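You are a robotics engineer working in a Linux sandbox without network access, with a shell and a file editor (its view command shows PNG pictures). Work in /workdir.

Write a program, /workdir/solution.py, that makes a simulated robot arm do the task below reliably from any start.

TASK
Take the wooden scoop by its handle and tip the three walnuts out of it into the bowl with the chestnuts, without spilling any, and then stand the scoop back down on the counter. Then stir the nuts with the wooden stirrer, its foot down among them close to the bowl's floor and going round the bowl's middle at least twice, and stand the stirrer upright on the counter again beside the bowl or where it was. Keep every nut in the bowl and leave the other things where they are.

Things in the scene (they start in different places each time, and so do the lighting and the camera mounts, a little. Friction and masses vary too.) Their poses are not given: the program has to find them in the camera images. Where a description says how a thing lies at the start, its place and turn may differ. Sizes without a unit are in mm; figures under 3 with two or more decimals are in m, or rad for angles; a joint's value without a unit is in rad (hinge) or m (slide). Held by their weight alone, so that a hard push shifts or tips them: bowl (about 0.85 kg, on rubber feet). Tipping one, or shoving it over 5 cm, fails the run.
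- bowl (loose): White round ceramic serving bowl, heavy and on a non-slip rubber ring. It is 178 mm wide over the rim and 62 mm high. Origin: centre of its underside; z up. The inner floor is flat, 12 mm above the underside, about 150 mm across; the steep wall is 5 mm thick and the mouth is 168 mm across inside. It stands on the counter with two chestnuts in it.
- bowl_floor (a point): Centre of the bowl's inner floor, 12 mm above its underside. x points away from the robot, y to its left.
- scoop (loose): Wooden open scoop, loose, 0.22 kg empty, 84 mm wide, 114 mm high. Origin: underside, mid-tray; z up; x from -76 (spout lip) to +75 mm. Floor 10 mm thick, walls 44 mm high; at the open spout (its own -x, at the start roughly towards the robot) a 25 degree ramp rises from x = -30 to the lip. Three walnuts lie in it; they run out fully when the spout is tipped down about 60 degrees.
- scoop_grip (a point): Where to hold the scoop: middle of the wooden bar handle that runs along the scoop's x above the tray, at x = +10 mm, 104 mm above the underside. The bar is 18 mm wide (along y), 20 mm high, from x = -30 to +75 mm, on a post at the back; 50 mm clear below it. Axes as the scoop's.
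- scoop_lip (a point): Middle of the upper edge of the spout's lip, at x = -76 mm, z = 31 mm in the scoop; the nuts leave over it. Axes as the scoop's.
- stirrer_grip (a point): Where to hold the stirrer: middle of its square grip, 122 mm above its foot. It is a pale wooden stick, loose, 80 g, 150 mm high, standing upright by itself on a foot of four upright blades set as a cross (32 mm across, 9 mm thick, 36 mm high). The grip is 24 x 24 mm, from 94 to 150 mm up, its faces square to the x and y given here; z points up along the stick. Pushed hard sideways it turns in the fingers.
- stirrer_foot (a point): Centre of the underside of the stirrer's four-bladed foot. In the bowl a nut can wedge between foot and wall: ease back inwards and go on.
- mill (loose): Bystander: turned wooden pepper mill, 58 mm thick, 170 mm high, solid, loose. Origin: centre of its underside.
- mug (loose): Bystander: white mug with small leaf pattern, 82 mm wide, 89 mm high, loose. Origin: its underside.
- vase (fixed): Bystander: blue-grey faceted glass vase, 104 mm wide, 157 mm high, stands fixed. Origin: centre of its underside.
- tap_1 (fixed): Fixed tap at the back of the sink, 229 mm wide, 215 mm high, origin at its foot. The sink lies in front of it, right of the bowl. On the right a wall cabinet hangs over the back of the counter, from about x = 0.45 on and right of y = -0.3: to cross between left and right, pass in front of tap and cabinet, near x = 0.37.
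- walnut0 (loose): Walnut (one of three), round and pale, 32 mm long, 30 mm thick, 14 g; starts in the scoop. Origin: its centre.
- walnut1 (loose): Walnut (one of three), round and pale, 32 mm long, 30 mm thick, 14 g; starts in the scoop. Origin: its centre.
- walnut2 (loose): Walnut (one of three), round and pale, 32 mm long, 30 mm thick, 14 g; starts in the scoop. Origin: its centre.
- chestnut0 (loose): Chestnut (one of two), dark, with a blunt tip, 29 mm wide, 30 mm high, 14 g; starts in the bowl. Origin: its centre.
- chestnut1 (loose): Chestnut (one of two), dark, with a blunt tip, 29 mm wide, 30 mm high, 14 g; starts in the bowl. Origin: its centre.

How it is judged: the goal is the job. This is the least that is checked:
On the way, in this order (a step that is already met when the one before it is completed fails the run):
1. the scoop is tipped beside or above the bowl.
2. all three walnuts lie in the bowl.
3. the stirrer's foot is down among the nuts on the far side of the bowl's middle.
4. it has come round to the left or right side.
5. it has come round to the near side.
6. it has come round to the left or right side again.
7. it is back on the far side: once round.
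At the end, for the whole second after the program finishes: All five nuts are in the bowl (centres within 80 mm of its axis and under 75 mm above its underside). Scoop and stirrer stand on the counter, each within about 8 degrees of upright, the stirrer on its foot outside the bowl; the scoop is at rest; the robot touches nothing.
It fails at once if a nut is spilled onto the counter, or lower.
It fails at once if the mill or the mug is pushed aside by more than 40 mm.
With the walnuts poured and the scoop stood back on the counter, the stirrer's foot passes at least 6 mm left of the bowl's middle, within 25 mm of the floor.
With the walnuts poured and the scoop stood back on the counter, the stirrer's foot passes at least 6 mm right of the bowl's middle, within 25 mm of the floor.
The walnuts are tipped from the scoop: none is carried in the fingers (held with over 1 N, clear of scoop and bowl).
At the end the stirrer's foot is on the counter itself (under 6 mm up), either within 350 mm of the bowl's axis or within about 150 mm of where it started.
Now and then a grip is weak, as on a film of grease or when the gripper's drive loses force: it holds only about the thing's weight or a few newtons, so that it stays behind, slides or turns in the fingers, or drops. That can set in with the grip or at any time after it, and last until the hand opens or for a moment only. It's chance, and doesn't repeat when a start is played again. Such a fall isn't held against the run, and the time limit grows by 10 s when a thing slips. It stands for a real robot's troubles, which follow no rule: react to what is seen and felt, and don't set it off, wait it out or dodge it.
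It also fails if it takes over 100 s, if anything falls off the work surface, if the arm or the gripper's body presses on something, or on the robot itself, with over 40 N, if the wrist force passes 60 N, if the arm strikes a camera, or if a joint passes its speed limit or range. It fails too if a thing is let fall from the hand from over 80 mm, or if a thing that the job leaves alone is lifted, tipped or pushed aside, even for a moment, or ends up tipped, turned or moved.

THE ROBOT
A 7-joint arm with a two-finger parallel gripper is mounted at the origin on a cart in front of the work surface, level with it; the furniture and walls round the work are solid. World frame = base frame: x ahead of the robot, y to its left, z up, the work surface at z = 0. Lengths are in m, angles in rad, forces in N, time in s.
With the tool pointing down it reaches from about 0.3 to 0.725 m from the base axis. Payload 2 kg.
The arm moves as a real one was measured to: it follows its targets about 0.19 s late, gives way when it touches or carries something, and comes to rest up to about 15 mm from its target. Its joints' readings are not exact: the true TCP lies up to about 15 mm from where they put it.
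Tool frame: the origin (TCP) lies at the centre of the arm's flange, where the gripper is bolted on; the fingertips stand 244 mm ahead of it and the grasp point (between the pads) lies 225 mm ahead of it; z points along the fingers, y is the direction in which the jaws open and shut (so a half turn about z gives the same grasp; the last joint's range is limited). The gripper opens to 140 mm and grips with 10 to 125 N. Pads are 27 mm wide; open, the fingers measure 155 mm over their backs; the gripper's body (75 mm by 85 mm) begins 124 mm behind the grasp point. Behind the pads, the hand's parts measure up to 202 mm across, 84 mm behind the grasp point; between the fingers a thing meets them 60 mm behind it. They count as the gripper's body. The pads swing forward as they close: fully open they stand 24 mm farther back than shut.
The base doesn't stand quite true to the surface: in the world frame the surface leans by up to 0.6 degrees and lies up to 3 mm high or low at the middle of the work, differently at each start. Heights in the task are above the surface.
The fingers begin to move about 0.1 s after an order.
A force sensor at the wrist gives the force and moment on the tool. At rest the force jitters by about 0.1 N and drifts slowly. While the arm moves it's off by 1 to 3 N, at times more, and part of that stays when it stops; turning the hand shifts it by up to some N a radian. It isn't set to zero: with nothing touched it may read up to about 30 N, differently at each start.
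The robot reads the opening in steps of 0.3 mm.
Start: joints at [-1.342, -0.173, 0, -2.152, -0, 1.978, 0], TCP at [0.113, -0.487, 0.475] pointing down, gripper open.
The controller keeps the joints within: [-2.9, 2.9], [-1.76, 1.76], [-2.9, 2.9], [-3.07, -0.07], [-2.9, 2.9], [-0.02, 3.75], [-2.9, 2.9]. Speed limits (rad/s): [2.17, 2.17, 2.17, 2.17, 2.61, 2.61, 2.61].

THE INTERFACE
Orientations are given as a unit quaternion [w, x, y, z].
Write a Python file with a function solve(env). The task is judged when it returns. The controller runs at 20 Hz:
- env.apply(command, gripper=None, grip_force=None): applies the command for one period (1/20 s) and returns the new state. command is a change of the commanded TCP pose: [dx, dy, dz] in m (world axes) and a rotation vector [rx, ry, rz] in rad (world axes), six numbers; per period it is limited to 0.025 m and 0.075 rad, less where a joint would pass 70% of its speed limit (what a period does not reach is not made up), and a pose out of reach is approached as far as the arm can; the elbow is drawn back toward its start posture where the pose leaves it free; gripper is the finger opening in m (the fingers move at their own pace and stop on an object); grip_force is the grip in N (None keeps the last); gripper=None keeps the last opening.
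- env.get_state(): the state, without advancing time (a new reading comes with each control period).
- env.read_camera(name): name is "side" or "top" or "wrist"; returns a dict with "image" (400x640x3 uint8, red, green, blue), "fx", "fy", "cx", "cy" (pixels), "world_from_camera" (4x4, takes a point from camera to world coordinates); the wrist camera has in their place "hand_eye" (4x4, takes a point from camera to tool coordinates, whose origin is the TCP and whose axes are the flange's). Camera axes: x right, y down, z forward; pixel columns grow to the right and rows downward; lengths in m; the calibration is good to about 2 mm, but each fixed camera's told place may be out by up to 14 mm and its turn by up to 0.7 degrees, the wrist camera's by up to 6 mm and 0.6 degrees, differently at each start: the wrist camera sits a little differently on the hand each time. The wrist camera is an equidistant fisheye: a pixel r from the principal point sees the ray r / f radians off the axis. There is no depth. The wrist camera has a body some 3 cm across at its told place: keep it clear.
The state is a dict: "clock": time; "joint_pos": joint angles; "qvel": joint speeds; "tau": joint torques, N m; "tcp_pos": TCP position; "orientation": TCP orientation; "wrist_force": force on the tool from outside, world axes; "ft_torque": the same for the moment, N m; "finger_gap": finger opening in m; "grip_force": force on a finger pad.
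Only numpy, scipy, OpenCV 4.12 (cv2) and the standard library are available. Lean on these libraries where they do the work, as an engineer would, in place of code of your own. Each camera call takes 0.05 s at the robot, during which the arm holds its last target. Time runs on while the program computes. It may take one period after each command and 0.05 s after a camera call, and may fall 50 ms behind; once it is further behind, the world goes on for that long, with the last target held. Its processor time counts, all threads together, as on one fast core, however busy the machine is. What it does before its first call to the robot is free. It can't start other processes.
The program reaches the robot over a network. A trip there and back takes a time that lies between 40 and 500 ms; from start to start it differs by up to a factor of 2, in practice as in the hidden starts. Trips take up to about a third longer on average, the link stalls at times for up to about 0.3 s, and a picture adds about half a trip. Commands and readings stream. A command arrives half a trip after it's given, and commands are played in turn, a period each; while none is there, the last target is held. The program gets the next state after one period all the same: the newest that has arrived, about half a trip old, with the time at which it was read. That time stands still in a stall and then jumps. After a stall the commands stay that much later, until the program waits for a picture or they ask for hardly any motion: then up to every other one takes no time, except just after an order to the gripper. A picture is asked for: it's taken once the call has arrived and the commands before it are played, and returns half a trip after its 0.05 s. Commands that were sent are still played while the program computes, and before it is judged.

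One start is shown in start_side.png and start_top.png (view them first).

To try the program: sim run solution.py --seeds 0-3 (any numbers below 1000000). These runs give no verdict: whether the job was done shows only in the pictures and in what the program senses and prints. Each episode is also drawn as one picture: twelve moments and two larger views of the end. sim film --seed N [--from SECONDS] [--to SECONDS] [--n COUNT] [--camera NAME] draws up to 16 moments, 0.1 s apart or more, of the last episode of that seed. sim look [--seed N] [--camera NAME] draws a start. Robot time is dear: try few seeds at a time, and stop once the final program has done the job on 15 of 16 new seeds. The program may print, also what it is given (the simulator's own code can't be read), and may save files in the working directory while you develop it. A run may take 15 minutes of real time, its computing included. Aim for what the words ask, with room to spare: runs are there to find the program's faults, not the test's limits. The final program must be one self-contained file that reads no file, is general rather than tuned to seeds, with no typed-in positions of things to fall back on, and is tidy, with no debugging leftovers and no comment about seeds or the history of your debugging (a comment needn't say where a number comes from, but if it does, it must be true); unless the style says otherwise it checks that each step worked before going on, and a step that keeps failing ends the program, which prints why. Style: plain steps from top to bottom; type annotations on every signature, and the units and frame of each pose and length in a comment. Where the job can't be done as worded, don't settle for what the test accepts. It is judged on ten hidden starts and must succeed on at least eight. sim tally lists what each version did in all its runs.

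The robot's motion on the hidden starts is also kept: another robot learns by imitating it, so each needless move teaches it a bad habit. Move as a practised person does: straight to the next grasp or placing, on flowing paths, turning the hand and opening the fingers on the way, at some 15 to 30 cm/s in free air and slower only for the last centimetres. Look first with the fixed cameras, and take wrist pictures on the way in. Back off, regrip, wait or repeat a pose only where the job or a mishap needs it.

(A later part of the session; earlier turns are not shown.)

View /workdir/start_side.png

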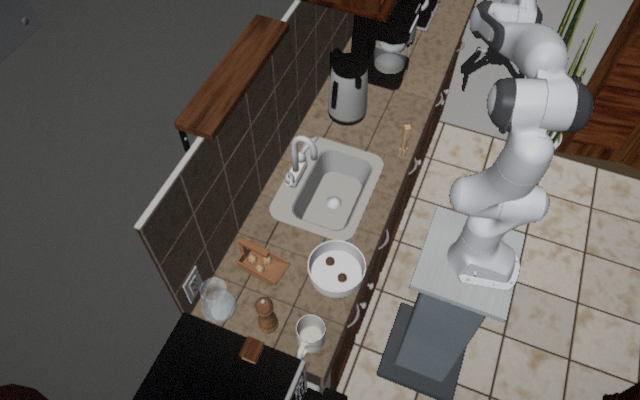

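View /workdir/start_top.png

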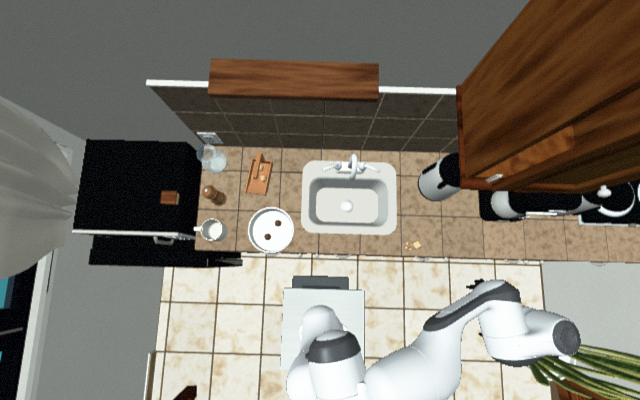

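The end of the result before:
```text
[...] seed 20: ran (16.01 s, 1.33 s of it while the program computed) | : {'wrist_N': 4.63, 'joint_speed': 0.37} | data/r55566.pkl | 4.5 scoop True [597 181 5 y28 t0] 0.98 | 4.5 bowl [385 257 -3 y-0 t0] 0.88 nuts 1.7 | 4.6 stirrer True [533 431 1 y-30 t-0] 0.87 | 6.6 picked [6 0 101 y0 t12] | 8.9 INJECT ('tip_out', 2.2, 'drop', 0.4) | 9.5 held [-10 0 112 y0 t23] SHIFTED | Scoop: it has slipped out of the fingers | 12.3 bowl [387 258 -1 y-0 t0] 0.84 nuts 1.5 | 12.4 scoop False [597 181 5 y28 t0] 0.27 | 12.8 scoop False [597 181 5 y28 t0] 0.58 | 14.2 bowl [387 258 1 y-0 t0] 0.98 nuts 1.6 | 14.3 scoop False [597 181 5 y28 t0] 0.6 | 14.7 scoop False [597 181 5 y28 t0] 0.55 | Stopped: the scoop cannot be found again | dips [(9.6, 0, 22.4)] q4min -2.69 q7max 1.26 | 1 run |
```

```bash
cd /workdir; python3 -c "
import pickle,cv2,numpy as np
log,pics=pickle.load(open('data/r55566.pkl','rb'))
cv2.imwrite('v.png',np.hstack([p['image'] for p in pics[-3:]])[...,::-1])"
```

View /workdir/v.png

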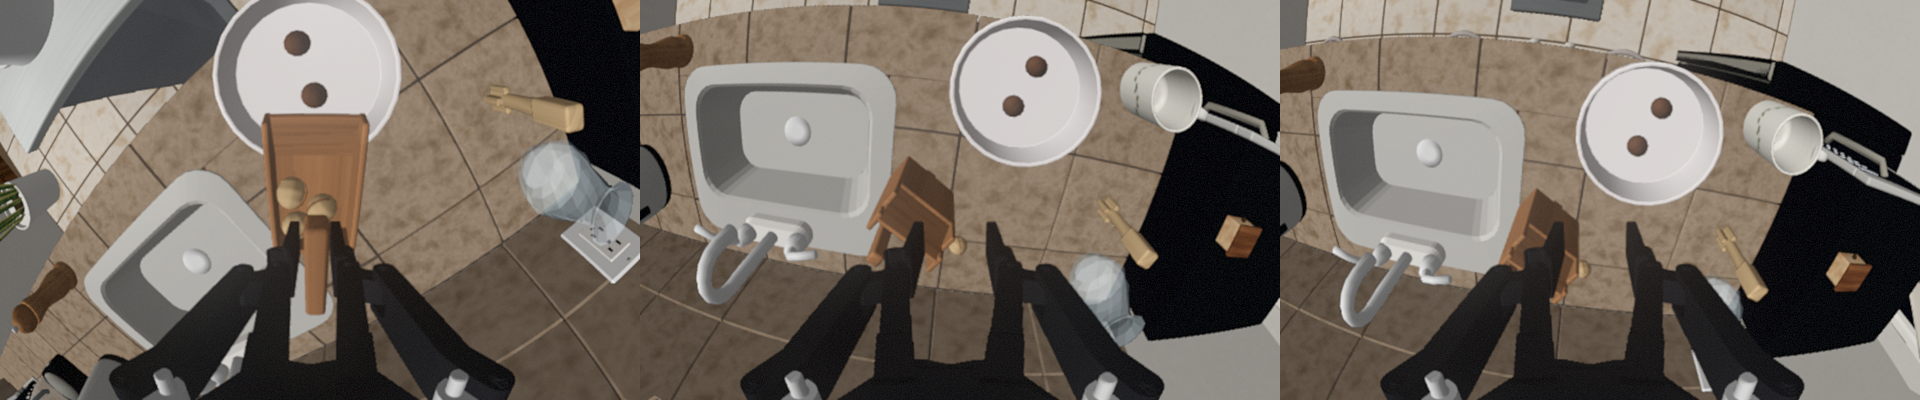

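```bash
cd /workdir; sed -n '1,/^# -* picking up/p' solution.py; awk 'length>115' solution.py | wc -l; wc -l solution.py
```

```text
"""Tip the walnuts from the scoop into the bowl, then stir the nuts.

Lengths are in m, angles in rad, forces in N and times in s. A pose is a 4x4 matrix that takes
points from a thing's own frame to the world (robot base) frame, unless its comment names another
frame. The hand frame has its origin at the grasp point, z back along the fingers, y along the
jaws' travel and the wrist camera on its -x side.
"""
from dataclasses import dataclass
from itertools import product
from typing import Any, Callable

import cv2
import numpy as np
from numpy.linalg import inv
from scipy.optimize import least_squares
from scipy.spatial.transform import Rotation

cv2.setNumThreads(1)
Array = np.ndarray


class StepFailed(Exception):
    """A step cannot be done; the message says why."""


# ---------------------------------------------------------------- geometry

def pose(xyz: Any = (0, 0, 0), yaw: float = 0.0, tip: float = 0.0) -> Array:
    """Pose at xyz (m), turned by yaw about z, then tipped so that its -x end goes down (rad)."""
    matrix = np.eye(4)
    matrix[:3, :3] = Rotation.from_euler("ZY", [yaw, -tip]).as_matrix()
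    matrix[:3, 3] = xyz
    return matrix


def from_twist(twist: Array) -> Array:
    """Pose from a shift (m) and a rotation vector (rad), six numbers."""
    matrix = np.eye(4)
    matrix[:3, :3] = cv2.Rodrigues(np.array(twist[3:], float))[0]
    matrix[:3, 3] = twist[:3]
    return matrix


def difference(goal: Array, start: Array) -> Array:
    """Shift (m) and rotation vector (rad), in world axes, that take one pose to another."""
    turn = Rotation.from_matrix(goal[:3, :3] @ start[:3, :3].T)
    return np.r_[goal[:3, 3] - start[:3, 3], turn.as_rotvec()]


def nudged(start: Array, change: Any) -> Array:
    """Pose after a shift (m) and, if given, a rotation vector (rad), in world axes."""
    moved = from_twist(np.r_[change, np.zeros(6 - len(change))])
    moved[:3, :3] = moved[:3, :3] @ start[:3, :3]
    moved[:3, 3] += start[:3, 3]
    return moved


def raised(frame: Array, height: float) -> Array:
    """A pose lifted by a height (m)."""
    return nudged(frame, (0, 0, height))


def span(change: Array) -> float:
    """Size (m) of a shift and turn, the turn counted at a hand's length."""
    return float(np.linalg.norm(change * (1, 1, 1, 0.2, 0.2, 0.2)))


def transform(frame: Array, points: Any) -> Array:
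    """Points (m) given in a frame, expressed in that frame's parent."""
    return np.asarray(points) @ frame[:3, :3].T + frame[:3, 3]


def yaw_of(frame: Array) -> float:
    """Heading (rad, world) of a frame, read from its y axis so that tipping does not change it."""
    return float(np.arctan2(-frame[0, 1], frame[1, 1]))


def tip_of(frame: Array) -> float:
    """Angle (rad) by which a frame's -x end is tipped down."""
    return float(np.arctan2(frame[2, 0], frame[2, 2]))


def lean_of(frame: Array) -> float:
    """Angle (rad) between a frame's z axis and the vertical."""
    return float(np.arccos(np.clip(frame[2, 2], -1, 1)))


def azimuth(frame: Array) -> float:
    """Direction (rad, world) in which a frame's origin lies from the robot's base."""
    return float(np.arctan2(frame[1, 3], frame[0, 3]))


def apart(one: Array, other: Array) -> float:
    """Level distance (m) between the origins of two poses."""
    return float(np.linalg.norm(one[:2, 3] - other[:2, 3]))


def wrapped(angle: float) -> float:
    """The same angle (rad) within a half turn of zero."""
    return (angle + np.pi) % (2 * np.pi) - np.pi


def box(x: tuple, y: tuple, z: tuple) -> Array:
    """Corners of a box from its extents (m)."""
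    return np.array(list(product(x, y, z)))


def ring(radius: float, z: float, count: int = 36) -> Array:
    """Points on a level circle round the z axis (m)."""
    angle = np.linspace(0, 2 * np.pi, count, endpoint=False)
    return np.c_[radius * np.cos(angle), radius * np.sin(angle), np.full(count, z)]


# Shapes, as lists of convex parts: corner points in m, in each thing's own frame.
BOWL = [np.r_[ring(0.0897, 0.062), ring(0.0835, 0.002)]]
SCOOP = [np.r_[box((-0.076, 0.069), (-0.042, 0.042), (0.031,)),
               box((-0.072, 0.069), (-0.042, 0.042), (0.044,)),
               box((-0.034, 0.069), (-0.042, 0.042), (0.0,))],
         box((-0.030, 0.075), (-0.009, 0.009), (0.094, 0.114)),
         box((0.058, 0.075), (-0.009, 0.009), (0.044, 0.094))]
STIRRER = [box((-0.011, 0.011), (-0.011, 0.011), (0.094, 0.150)),
           np.r_[ring(0.008, 0.036, 8), ring(0.009, 0.094, 8)],
           box((-0.0155, 0.0155), (-0.004, 0.004), (0.0, 0.036)),
           box((-0.004, 0.004), (-0.0155, 0.0155), (0.0, 0.036))]
FLOOR, RIM = 0.012, 0.062  # heights in the bowl frame (m)
SCOOP_LIP = pose((-0.076, 0, 0.031))  # scoop frame
FLANGE = np.array([[1, 0, 0, 0], [0, -1, 0, 0], [0, 0, -1, 0.225], [0, 0, 0, 1.0]])  # TCP, hand frame


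def pads(gap: float) -> list[Array]:
    """The two finger pads (m, hand frame) at a finger opening (m)."""
    tip = -0.019 + 0.024 * (gap / 0.14) ** 2.5
    return [box((-0.0135, 0.0135), (side * gap / 2, side * (gap / 2 + 0.0075)), (tip, tip + 0.065))
            for side in (-1, 1)]


# ---------------------------------------------------------------- vision

# Search grid over the counter (m, world).
CELL = 0.003
GRID = np.stack(np.meshgrid(np.arange(0.24, 0.78, CELL), np.arange(-0.56, 0.60, CELL), [0.0],
                            indexing="ij"), -1)[:, :, 0]
ON_COUNTER = (abs(GRID[..., 0] - 0.5) < 0.21) & (abs(GRID[..., 1] - 0.02) < 0.50)


def ramp(values: Array, low: float, high: float) -> Array:
    """0 at low, 1 at high, linear in between."""
    return np.clip((values - low) / (high - low), 0, 1).astype(np.float32)


def sample(image: Array, pixels: Array) -> Array:
    """Image values at a 2-D array of pixel positions; 0 outside the image."""
    return cv2.remap(image, pixels.astype(np.float32), None, cv2.INTER_LINEAR)


class View:
    """One picture with maps of its colours, and the poses (world) of its camera and of the hand."""

    def __init__(self, shot: dict, camera: Array, hand: Array | None = None) -> None:
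        self.shot, self.camera, self.hand = shot, camera, hand
        logs = np.log(cv2.GaussianBlur(shot["image"].astype(np.float32), (0, 0), 0.7) + 4)
        colour = cv2.transform(logs, np.array([[1, -1, 0], [0, 1, -1], [1 / 3, 1 / 3, 1 / 3]]))
        # Hues are scaled so that white china is 0 and the counter is 1, whatever the light.
        seen = sample(colour, self.project(GRID[::3, ::3]))[ON_COUNTER[::3, ::3]]
        seen = seen[seen[:, 2] > np.percentile(seen[:, 2], 98) - 1.3]
        white = np.median(seen[seen[:, 2] > np.percentile(seen[:, 2], 96)], axis=0)
        counter = np.median(seen[seen[:, 0] > white[0] + 0.07], axis=0)
        self.bright = (colour[..., 2] - counter[2]).astype(np.float32)
        self.dark = self.bright < -1.2
        self.red, self.yellow = (
            np.where(self.dark, 1, (colour[..., i] - white[i]) / (counter[i] - white[i])).astype(np.float32)
            for i in (0, 1))
        # Each thing is higher than its surroundings in the map of its name.
        self.maps = {"bowl": 1.1 - self.red.clip(0, 1), "scoop": 0.8 * self.red.clip(0.5, 2.4),
                     "stirrer": 1.4 * np.maximum(self.yellow.clip(0, 1.9), ramp(self.red, 0.15, 0.7))}
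        self.hidden = np.zeros(self.red.shape, np.float32)

    def project(self, points: Array) -> Array:
        """Pixel positions of world points (m)."""
        local = (points - self.camera[:3, 3]) @ self.camera[:3, :3]
        if "hand_eye" in self.shot:
            off_axis = np.hypot(local[..., :1], local[..., 1:2]) + 1e-9
            plane = local[..., :2] * np.arctan2(off_axis, local[..., 2:]) / off_axis
        else:
            plane = local[..., :2] / local[..., 2:]
        return plane * (self.shot["fx"], self.shot["fy"]) + (self.shot["cx"], self.shot["cy"])

    def silhouette(self, parts: list[Array], frame: Array) -> Array:
        """Mask of the pixels that a shape at a pose covers."""
        mask = np.zeros(self.red.shape, np.uint8)
        for part in parts:
            corners = np.round(16 * self.project(transform(frame, part))).astype(np.int32)
            cv2.fillConvexPoly(mask, cv2.convexHull(corners), 1, shift=4)
        return mask

    def outline(self, parts: list[Array], frame: Array) -> tuple[Array, Array]:
        """Points (m, own frame) on the outline of a shape at a pose, and outward image normals."""
        points, along = [], []
        for part in parts:
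            corners = self.project(transform(frame, part)).astype(np.float32)
            hull = cv2.convexHull(corners, returnPoints=False)[:, 0]
            for a, b in zip(hull, np.roll(hull, -1)):
                count = int(min(np.linalg.norm(corners[b] - corners[a]), 300) / 4 + 0.5)
                points.append(part[a] + np.outer((np.arange(count) + 0.5) / max(count, 1), part[b] - part[a]))
                along.append(np.tile(part[b] - part[a], (count, 1)))
        points, along = np.concatenate(points), np.concatenate(along)
        pixels = self.project(transform(frame, points))
        normals = (self.project(transform(frame, points + 0.01 * along)) - pixels)[:, ::-1] * (1, -1)
        normals /= np.linalg.norm(normals, axis=1, keepdims=True)
        inside = np.all((pixels > 3) & (pixels < np.array(self.red.shape[::-1]) - 4), axis=1)
        covered = np.maximum(self.silhouette(parts, frame), self.hidden)
        keep = inside & (sample(covered, (pixels + 3 * normals)[None])[0] < 0.3)
        return points[keep], normals[keep]


def fit_outline(view: View, chart: Array, parts: list[Array], guess: Array, spread: Any) -> tuple[Array, float]:
    """Move a shape from a guessed pose until its outline lies where a colour map falls off.

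    spread is how far the guess may be out along and about its own axes (m, rad). Returns the pose
    (world) and the share of the outline that fits.
    """
    change, share = np.zeros(7), 0.0  # in units of spread; the seventh lets the outline swell

    def placed(trial: Array) -> Array:
        return guess @ from_twist(trial[:6] * spread)

    for reach in (10, 7, 4, 3):  # pixels
        points, normals = view.outline(parts, placed(change))
        if len(points) < 20:
            return guess, 0.0
        pixels = view.project(transform(placed(change), points))
        steps = np.arange(-reach - 1.5, reach + 1.6, 0.5)
        rays = pixels[:, None] + steps[:, None] * normals[:, None]
        profile, steps = sample(chart, rays), steps[3:-3]
        drop = (profile[:, :-6] - profile[:, 6:]).clip(0) * (sample(view.hidden, rays)[:, 3:-3] < 0.1)
        best = steps[np.argmax(np.sqrt(drop) * (1 - 0.4 * abs(steps) / reach), axis=1)]
        weight = drop ** 2 * (abs(steps - best[:, None]) <= 2)
        found = drop.max(axis=1) > 0.3
        edges = (pixels + normals * (weight @ steps / (weight.sum(axis=1) + 1e-9))[:, None])[found]
        points, normals = points[found], normals[found]

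        def misfit(trial: Array) -> Array:
            off = np.sum((view.project(transform(placed(trial), points)) - edges) * normals, axis=1)
            off = (off + 0.5 * trial[6]) * 3 / reach
            return np.r_[np.sign(off) * np.sqrt(np.log1p(off ** 2)) * reach / 4, trial]

        result = least_squares(misfit, change, method="lm", x_scale=1.0, max_nfev=45, xtol=1e-3, ftol=1e-3)
        change = result.x
        share = np.sum(abs(result.fun[:-7]) < 0.8) / max(len(found), 40)
    return placed(change), float(share)


def search(view: View, name: str, parts: list[Array], guesses: list[Array], reach: float,
           spread: Any, starts: int = 3) -> tuple[Array, float]:
    """Slide each guessed pose (world) level by up to reach (m), then fit from the best few."""
    soft = cv2.GaussianBlur(view.maps[name], (0, 0), 2.0)
    steps = np.linspace(-reach, reach, 2 * int(np.ceil(reach / 0.008)) + 1)
    shifts = np.array(list(product(steps, steps, [0.0])))
    ranked = []
    for guess in guesses:
        points, normals = (x[::2] for x in view.outline(parts, guess))
        if len(points) >= 10:
            pixels = view.project(transform(guess, points) + shifts[:, None])
            inner, outer = (sample(soft, pixels + side * normals) for side in (-4, 4))
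            score = np.mean((inner - outer).clip(-0.5, 0.5) * (outer > 0), axis=1)
            ranked.append((score.max(), nudged(guess, shifts[score.argmax()])))
    ranked.sort(key=lambda entry: -entry[0])
    fits = [fit_outline(view, view.maps[name], parts, start, spread) for _, start in ranked[:starts]]
    return max(fits, key=lambda fit: fit[1], default=(guesses[0], 0.0))


# ---------------------------------------------------------------- the things

# Hand poses in each thing's own frame. Both lean the wrist away from the wall's shelf and cabinet.
SCOOP_GRIP = pose((0.010, 0, 0.100), tip=0.21)
STIRRER_GRIP = pose((0, 0, 0.122), tip=0.35)
CARRY_HEIGHT = 0.082  # of a thing's underside above the counter, to clear the bowl's rim (m)
STIRRER_TURNS = (0.0, -0.52, 0.52)  # guesses (rad) that cover its four-fold symmetry


@dataclass
class Thing:
    """Something to be picked up."""
    name: str
    parts: list[Array]
    width: float  # between the pads when held (m)
    grip: Array  # the hand pose to hold it with (its own frame)
    carry_height: float  # of its underside above the counter (m)
    pose: Array  # where it was last seen out of the hand (world)
    home: Array  # where it stood before it was first picked up (world)
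    grasp: Array | None = None  # the hand pose it is actually held with (its own frame)
    shifted: bool = False  # it has moved in the fingers since they closed

    @property
    def upright(self) -> bool:
        return lean_of(self.pose) < 0.12


@dataclass
class Scene:
    """All that is known about the things on the counter."""
    bowl: Array  # pose (world)
    scoop: Thing
    stirrer: Thing


def survey(view: View) -> Scene:
    """Find the things, to within a few cm, in a picture from the top camera."""
    def plan(mask: Array, *heights: float) -> Array:
        """The mask as seen from straight above, averaged over some heights (m)."""
        return np.mean([sample(mask, view.project(GRID + (0, 0, z))) for z in heights], axis=0)

    def contrast(chart: Array, distance: Array) -> Array:
        """Inside minus surround of a shape, given as distances (m) from its edge."""
        inside, around = distance <= 0, (distance > 0.003) & (distance < 0.018)
        return cv2.filter2D(chart, -1, (inside / inside.sum() - around / around.sum()).astype(np.float32))

    def disc(chart: Array, radius: float) -> Array:
        cells = int(radius / CELL) + 7
        return contrast(chart, np.hypot(*np.mgrid[-cells:cells + 1, -cells:cells + 1]) * CELL - radius)

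    def peak(name: str, score: Array, least: float) -> Array:
        score = score * ON_COUNTER
        if score.max() < least:
            raise StepFailed(f"the top camera does not show the {name}")
        return GRID.reshape(-1, 3)[score.argmax()]

    def away(place: Array, distance: float) -> Array:
        return np.linalg.norm(GRID - place, axis=-1) > distance

    pale, orange = ramp(view.red, 0.8, 0.3), ramp(view.red, 1.3, 1.8)
    bowl = peak("bowl", disc(plan(pale, 0.05), 0.088), 0.4)

    tray, (u, v) = plan(orange, 0.035), np.mgrid[-35:36, -35:36] * CELL
    yaws = np.radians(np.arange(-78, 79, 6))
    scores = [contrast(tray, np.maximum(abs(u * np.cos(yaw) + v * np.sin(yaw)) - 0.076,
                                        abs(v * np.cos(yaw) - u * np.sin(yaw)) - 0.042)) for yaw in yaws]
    best = np.argmax([score[ON_COUNTER].max() for score in scores])
    scoop = peak("scoop", scores[best], 0.3)

    free = away(bowl, 0.1) & away(scoop, 0.065)
    mill = peak("mill", disc(plan(orange, 0.02, 0.08, 0.14), 0.025) * free * away(scoop, 0.085), 0.0)

    # Mug and vase are the two small pale things left of the sink; the mug is the brighter.
    jars = disc(plan(pale, 0.02, 0.05, 0.085), 0.044) * away(bowl, 0.115) * (GRID[..., 1] > bowl[1])
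    first = peak("mug", jars, 0.0)
    vase, mug = sorted((first, peak("vase", jars * away(first, 0.085), 0.0)),
                       key=lambda jar: plan(view.bright, 0.02)[~away(jar, 0.025)].mean())

    # The stirrer is only a little yellower than the counter round it, and its top is brighter.
    counter = (~view.dark & (abs(view.red - 1) < 0.35) & (abs(view.yellow - 1) < 0.4)).astype(np.float32)
    red, yellow, bright = (x - cv2.blur(x * counter, (31, 31)) / (cv2.blur(counter, (31, 31)) + 1e-3)
                           for x in (view.red, view.yellow, view.bright))
    straw = ramp(yellow - 0.5 * red.clip(0), 0.05, 0.35) * (abs(view.red - 1.25) < 0.65)
    stick = disc(plan(straw, 0.02, 0.07, 0.11, 0.145), 0.012).clip(0)
    top = disc(plan(straw * ramp(bright, 0, 0.2), 0.15), 0.012).clip(0)
    free &= away(mill, 0.05) & (cv2.blur(plan(counter, 0), (35, 35)) > 0.3)
    stirrer = peak("stirrer", np.sqrt(stick * top) * free, 0.15)

    # It is carried over any bystander that it would pass closely on its way to the bowl.
    stirrer_height = CARRY_HEIGHT
    for place, radius, height in ((mill, 0.029, 0.170), (mug, 0.041, 0.089), (vase, 0.052, 0.157)):  # m
        gaps = np.linalg.norm(np.linspace(stirrer, bowl, 40) - place, axis=1) - radius
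        if gaps.min() < min(0.045, gaps[0] - 0.003):
            stirrer_height = max(stirrer_height, height + 0.02)

    scoop, stirrer = pose(scoop, yaws[best]), pose(stirrer)
    return Scene(pose(bowl), Thing("scoop", SCOOP, 0.018, SCOOP_GRIP, CARRY_HEIGHT, scoop, scoop),
                 Thing("stirrer", STIRRER, 0.024, STIRRER_GRIP, stirrer_height, stirrer, stirrer))


def locate_bowl(view: View, scene: Scene) -> bool:
    """Update the bowl's pose from a wrist picture; False if it does not show."""
    found, share = search(view, "bowl", BOWL, [scene.bowl], 0.04, (0.03, 0.03, 0.006, 0.005, 0.005, 0.001))
    if share > 0.5:
        scene.bowl = pose(found[:3, 3])
    return share > 0.5


def locate(view: View, thing: Thing, guesses: list[Array] | None = None, reach: float = 0.04) -> bool:
    """Update a thing's pose from a wrist picture; False if it is not within reach (m) of a guess.

    The guesses (world) are all upright or all tipped; by default they are its last pose.
    """
    if guesses is None:
        turns = STIRRER_TURNS if thing.name == "stirrer" and thing.upright else (0,)
        guesses = [thing.pose @ pose(yaw=turn) for turn in turns]
    upright = lean_of(guesses[0]) < 0.12
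    if upright:
        spread = (0.03, 0.03, 0.003 if thing.name == "stirrer" else 0.008, 0.005, 0.005, 0.4)
    elif thing.name == "stirrer":
        spread = (0.004, 0.03, 0.02, 0.2, 0.08, 0.6)
    else:
        spread = (0.03, 0.03, 0.02, 0.2, 0.2, 0.3)
    found, share = search(view, thing.name, thing.parts, guesses, reach, spread, 3 if len(guesses) < 9 else 8)
    if share < (0.72 if upright and reach > 0.05 else 0.58):
        return False
    if upright:
        found = pose(found[:3, 3], yaw_of(found))
    elif thing.name == "stirrer":  # its spin does not matter: the pads square it up
        found = pose(found[:3, 3], np.arctan2(found[1, 2], found[0, 2]), -lean_of(found))
    thing.pose = found
    return True


def squared(grasp: Array) -> Array:
    """A hand pose in a thing's frame, once the pads have centred the thing and squared it up."""
    return pose((grasp[0, 3], 0, grasp[2, 3]), tip=tip_of(grasp))


def locate_in_hand(view: View, thing: Thing) -> None:
    """Update how a thing lies in the fingers, where it can slide and swing about the jaws' axis."""
    centre = pose(thing.grip[:3, 3])
    parts = [part - centre[:3, 3] for part in thing.parts]
    spread = (0.004, 0.002, 0.006, 0.015, 0.2, 0.015)
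    expected = view.hand @ inv(thing.grasp) @ centre
    found, share = fit_outline(view, view.maps[thing.name], parts, expected, spread)
    if share < 0.85:
        swings = [view.hand @ pose(tip=tip) @ pose((0, 0, slide))
                  for tip in np.arange(-1.5, 0.4, 0.1) for slide in (0, -0.012)]
        other, other_share = search(view, thing.name, parts, swings, 0.0, spread)
        if other_share > share + 0.1:
            found, share = other, other_share
    if share > 0.5:
        grasp = squared(centre @ inv(found) @ view.hand)
        change = difference(grasp, thing.grasp)
        thing.shifted |= np.linalg.norm(change[:3]) > 0.014 or abs(change[4]) > 0.15
        thing.grasp = grasp


def walnuts_left(view: View, scoop: Thing) -> bool:
    """Whether a wrist picture shows a pale patch in the tray of the held scoop."""
    tray = view.silhouette([box((-0.055, 0.050), (-0.031, 0.031), (0.025,))], view.hand @ inv(scoop.grasp))
    tray = (tray > 0) & (view.hidden == 0)
    if not tray.any():
        return False
    pale = tray & (view.red < 0.7 * np.percentile(view.red[tray], 70)) & (view.bright > -0.5)
    return cv2.erode(pale.astype(np.uint8), np.ones((5, 5))).sum() > 40


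def free_spot(view: View, bowl: Array) -> Array:
    """The spot near the bowl's middle (m, from its origin) with the most room between the nuts."""
    spots = np.r_[ring(0.028, 0, 16), ring(0.018, 0, 8)]
    around = np.concatenate([ring(radius, 0.027, 16) for radius in (0.008, 0.016, 0.022, 0.028)])
    taken = sample(ramp(view.red, 0.3, 0.6), view.project(bowl[:3, 3] + spots[:, None] + around))
    return spots[np.argmin(taken @ np.repeat((8, 8, 4, 1), 16))]


def nuts_seen(view: View, bowl: Array) -> float:
    """How many nuts' worth of the bowl's floor is covered in a wrist picture; the stirrer counts as one."""
    floor = view.silhouette([ring(0.074, 0.027)], bowl) > 0
    return float(np.mean(view.red[floor] > 0.45) * (0.074 / 0.015) ** 2)


# ---------------------------------------------------------------- arm

PERIOD = 0.05  # s
PICTURE_AGE = 0.08  # by which a picture is older than the readings that come with it (s)
FAST, CARRY = 0.30, 0.24  # in free air, with an empty and a loaded hand (m/s)
NEAR, SLOW, FEEL = 0.15, 0.07, 0.035  # close to things, over the last centimetres, into contact (m/s)
TURN_RATE = 0.72  # rad/s
TRIM_LIMIT = np.repeat((0.03, 0.1), 3)  # m, rad
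GRIP_FORCE = 90.0  # N
OPENING = 0.046  # of the fingers round a handle (m)
Leg = tuple[Array, float]  # hand pose (world) and the speed (m/s) on the way to it


class Slipped(Exception):
    """A thing is neither in the fingers nor where it was left."""


class Arm:
    """Streams hand poses to the robot, trims out its tracking error and watches the grip."""

    def __init__(self, env: Any) -> None:
        self.env = env
        self.state = env.get_state()
        self.anchor()
        self.trimming = True
        self.rest = self.state["wrist_force"]
        self.opening = self.state["finger_gap"]
        self.held_gap: float | None = None  # finger opening on the held thing (m)
        self.mount = np.eye(4)  # true wrist camera from its told pose (hand frame)

    def anchor(self) -> None:
        """Take the arm to be commanded to where it stands."""
        self.target = self.hand  # wanted hand pose (world)
        self.recent = [self.target] * 12  # the last targets, oldest first
        self.sent = self.target @ FLANGE  # commanded TCP pose (world)
        self.trim = np.zeros(6)  # added to the wanted pose (m, rad, world axes)

    @property
    def hand(self) -> Array:
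        """The hand's pose (world) by the newest joint readings."""
        tcp = pose(self.state["tcp_pos"])
        tcp[:3, :3] = Rotation.from_quat(np.roll(self.state["orientation"], -1)).as_matrix()
        return tcp @ inv(FLANGE)

    @property
    def push(self) -> Array:
        """Force on the tool (N, world axes), zeroed at the last picture."""
        return self.state["wrist_force"] - self.rest

    def weak(self) -> bool:
        """Whether the pads press far less hard than they were told to."""
        return self.state["grip_force"] < 0.5 * GRIP_FORCE

    def step(self, target: Array) -> None:
        """Send one period's hand pose (world)."""
        self.target, self.recent = target, self.recent[1:] + [target]
        change = difference(nudged(target, self.trim) @ FLANGE, self.sent)
        change /= max(1.0, np.linalg.norm(change[:3]) / 0.024, np.linalg.norm(change[3:]) / 0.07)
        self.state = self.env.apply(change, self.opening, GRIP_FORCE)
        self.sent = nudged(self.sent, change)
        if self.trimming:
            # The arm runs late, so it is compared with the nearest of its targets of a moment ago.
            hand = self.hand
            error = min((difference(old, hand) for old in self.recent[:7:2]), key=span)
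            speed = span(difference(target, self.recent[0])) / (11 * PERIOD)
            self.trim += 0.08 * error / (1 + (speed / 0.07) ** 2)
            self.trim = self.trim.clip(-TRIM_LIMIT, TRIM_LIMIT)
        if self.held_gap is not None and self.state["finger_gap"] < self.held_gap - 0.008:
            self.held_gap = None
            raise Slipped("it has slipped out of the fingers")

    def move(self, *legs: Leg, until: Callable[[], bool] = lambda: False) -> bool:
        """Flow through (hand pose, speed in m/s) legs; True if `until` cut the move short."""
        start = self.target
        knots, times = [np.zeros(6)], [0.0]
        for goal, speed in legs:
            knots.append(difference(goal, start))
            leg = knots[-1] - knots[-2]
            turn_rate = TURN_RATE * min(1.0, speed / NEAR)
            times.append(times[-1] + max(np.linalg.norm(leg[:3]) / speed,
                                         np.linalg.norm(leg[3:]) / turn_rate, PERIOD))
        window = np.hanning(11)[1:-1] / 5  # rounds the corners, the start and the stop
        clock = np.arange(-7, times[-1] / PERIOD + 9) * PERIOD
        path = [np.convolve(np.interp(clock, times, axis), window, "valid") for axis in np.transpose(knots)]
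        for change in np.transpose(path):
            self.step(nudged(start, change))
            if until():
                return True
        return False

    def hold(self, until: Callable[[], bool], seconds: float) -> bool:
        """Keep the target until a condition is met (True) or the time is up."""
        for _ in range(round(seconds / PERIOD)):
            if until():
                return True
            self.step(self.target)
        return until()

    def settle(self, within: float, seconds: float) -> None:
        """Let the arm catch up with its target, to within a distance (m)."""
        self.hold(lambda: np.linalg.norm(self.hand[:3, 3] - self.target[:3, 3]) < within, seconds)

    def feel_down(self, *legs: Leg) -> None:
        """Move down through the legs, but only until something bears the hand; then rest on it."""
        pushes = [0.0]

        def touching() -> bool:
            pushes.append(self.push[2])
            return min(pushes[-2:]) > 3.0

        if self.move(*legs, until=touching) or self.hold(touching, 0.3):
            self.trimming = False
            self.step(raised(self.target, self.hand[2, 3] - self.target[2, 3] - 0.002))

    def close(self, width: float) -> None:
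        """Close the fingers and check that they hold something of a width (m)."""
        self.opening, self.trimming = 0.0, False
        self.hold(lambda: self.state["grip_force"] > 4.0, 1.2)
        self.hold(lambda: not self.weak(), 0.35)
        self.trimming = True
        if abs(self.state["finger_gap"] - width) > 0.008:
            raise Slipped("the fingers have not closed on its grip")
        self.held_gap = min(self.state["finger_gap"], width)

    def release(self) -> None:
        """Open the fingers where they are."""
        self.held_gap, self.opening, self.trimming = None, OPENING, False
        self.hold(lambda: self.state["finger_gap"] > OPENING - 0.012, 1.0)
        self.trimming = True

    def look(self) -> View:
        """Take a wrist picture; what the hand itself covers is marked as hidden."""
        before, asked = self.hand, self.state["clock"]
        shot = self.env.read_camera("wrist")
        self.state = self.env.get_state()
        self.rest = self.state["wrist_force"]
        self.recent = self.recent[4:] + [self.target] * 4
        age = PICTURE_AGE / max(self.state["clock"] - asked, PICTURE_AGE)
        hand = nudged(self.hand, age * difference(before, self.hand))
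        # What a joint's limit has cut from a command is never made up, so a large lag at rest is written off.
        if span(difference(self.target, self.hand)) > 0.022 and abs(self.state["qvel"]).max() < 0.08:
            self.anchor()
        view = View(shot, hand @ self.mount @ FLANGE @ shot["hand_eye"], hand)
        fingers = pads(self.state["finger_gap"]) + [box((-0.02, 0.02), (-0.08, 0.08), (0.035, 0.13))]
        near = cv2.dilate(view.silhouette(fingers, hand), np.ones((7, 7)))
        view.hidden = cv2.dilate(near * (view.bright < -0.7), np.ones((5, 5))).astype(np.float32)
        return view

    def calibrate(self) -> View:
        """Find how the wrist camera sits on the hand, from where it sees the open pads."""
        view = self.look()
        view.hidden[:] = 0
        seen, share = fit_outline(view, ramp(view.bright, -0.1, -1.0), pads(self.state["finger_gap"]),
                                  self.hand, (0.004, 0.004, 0.004, 0.006, 0.006, 0.006))
        if share > 0.3:  # half of the pads' outline is lost against the fingers; else the told place stays
            self.mount = inv(seen) @ self.hand
            view.camera = self.hand @ self.mount @ FLANGE @ view.shot["hand_eye"]
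        return view


# ---------------------------------------------------------------- picking up and putting down
0
986 solution.py
```

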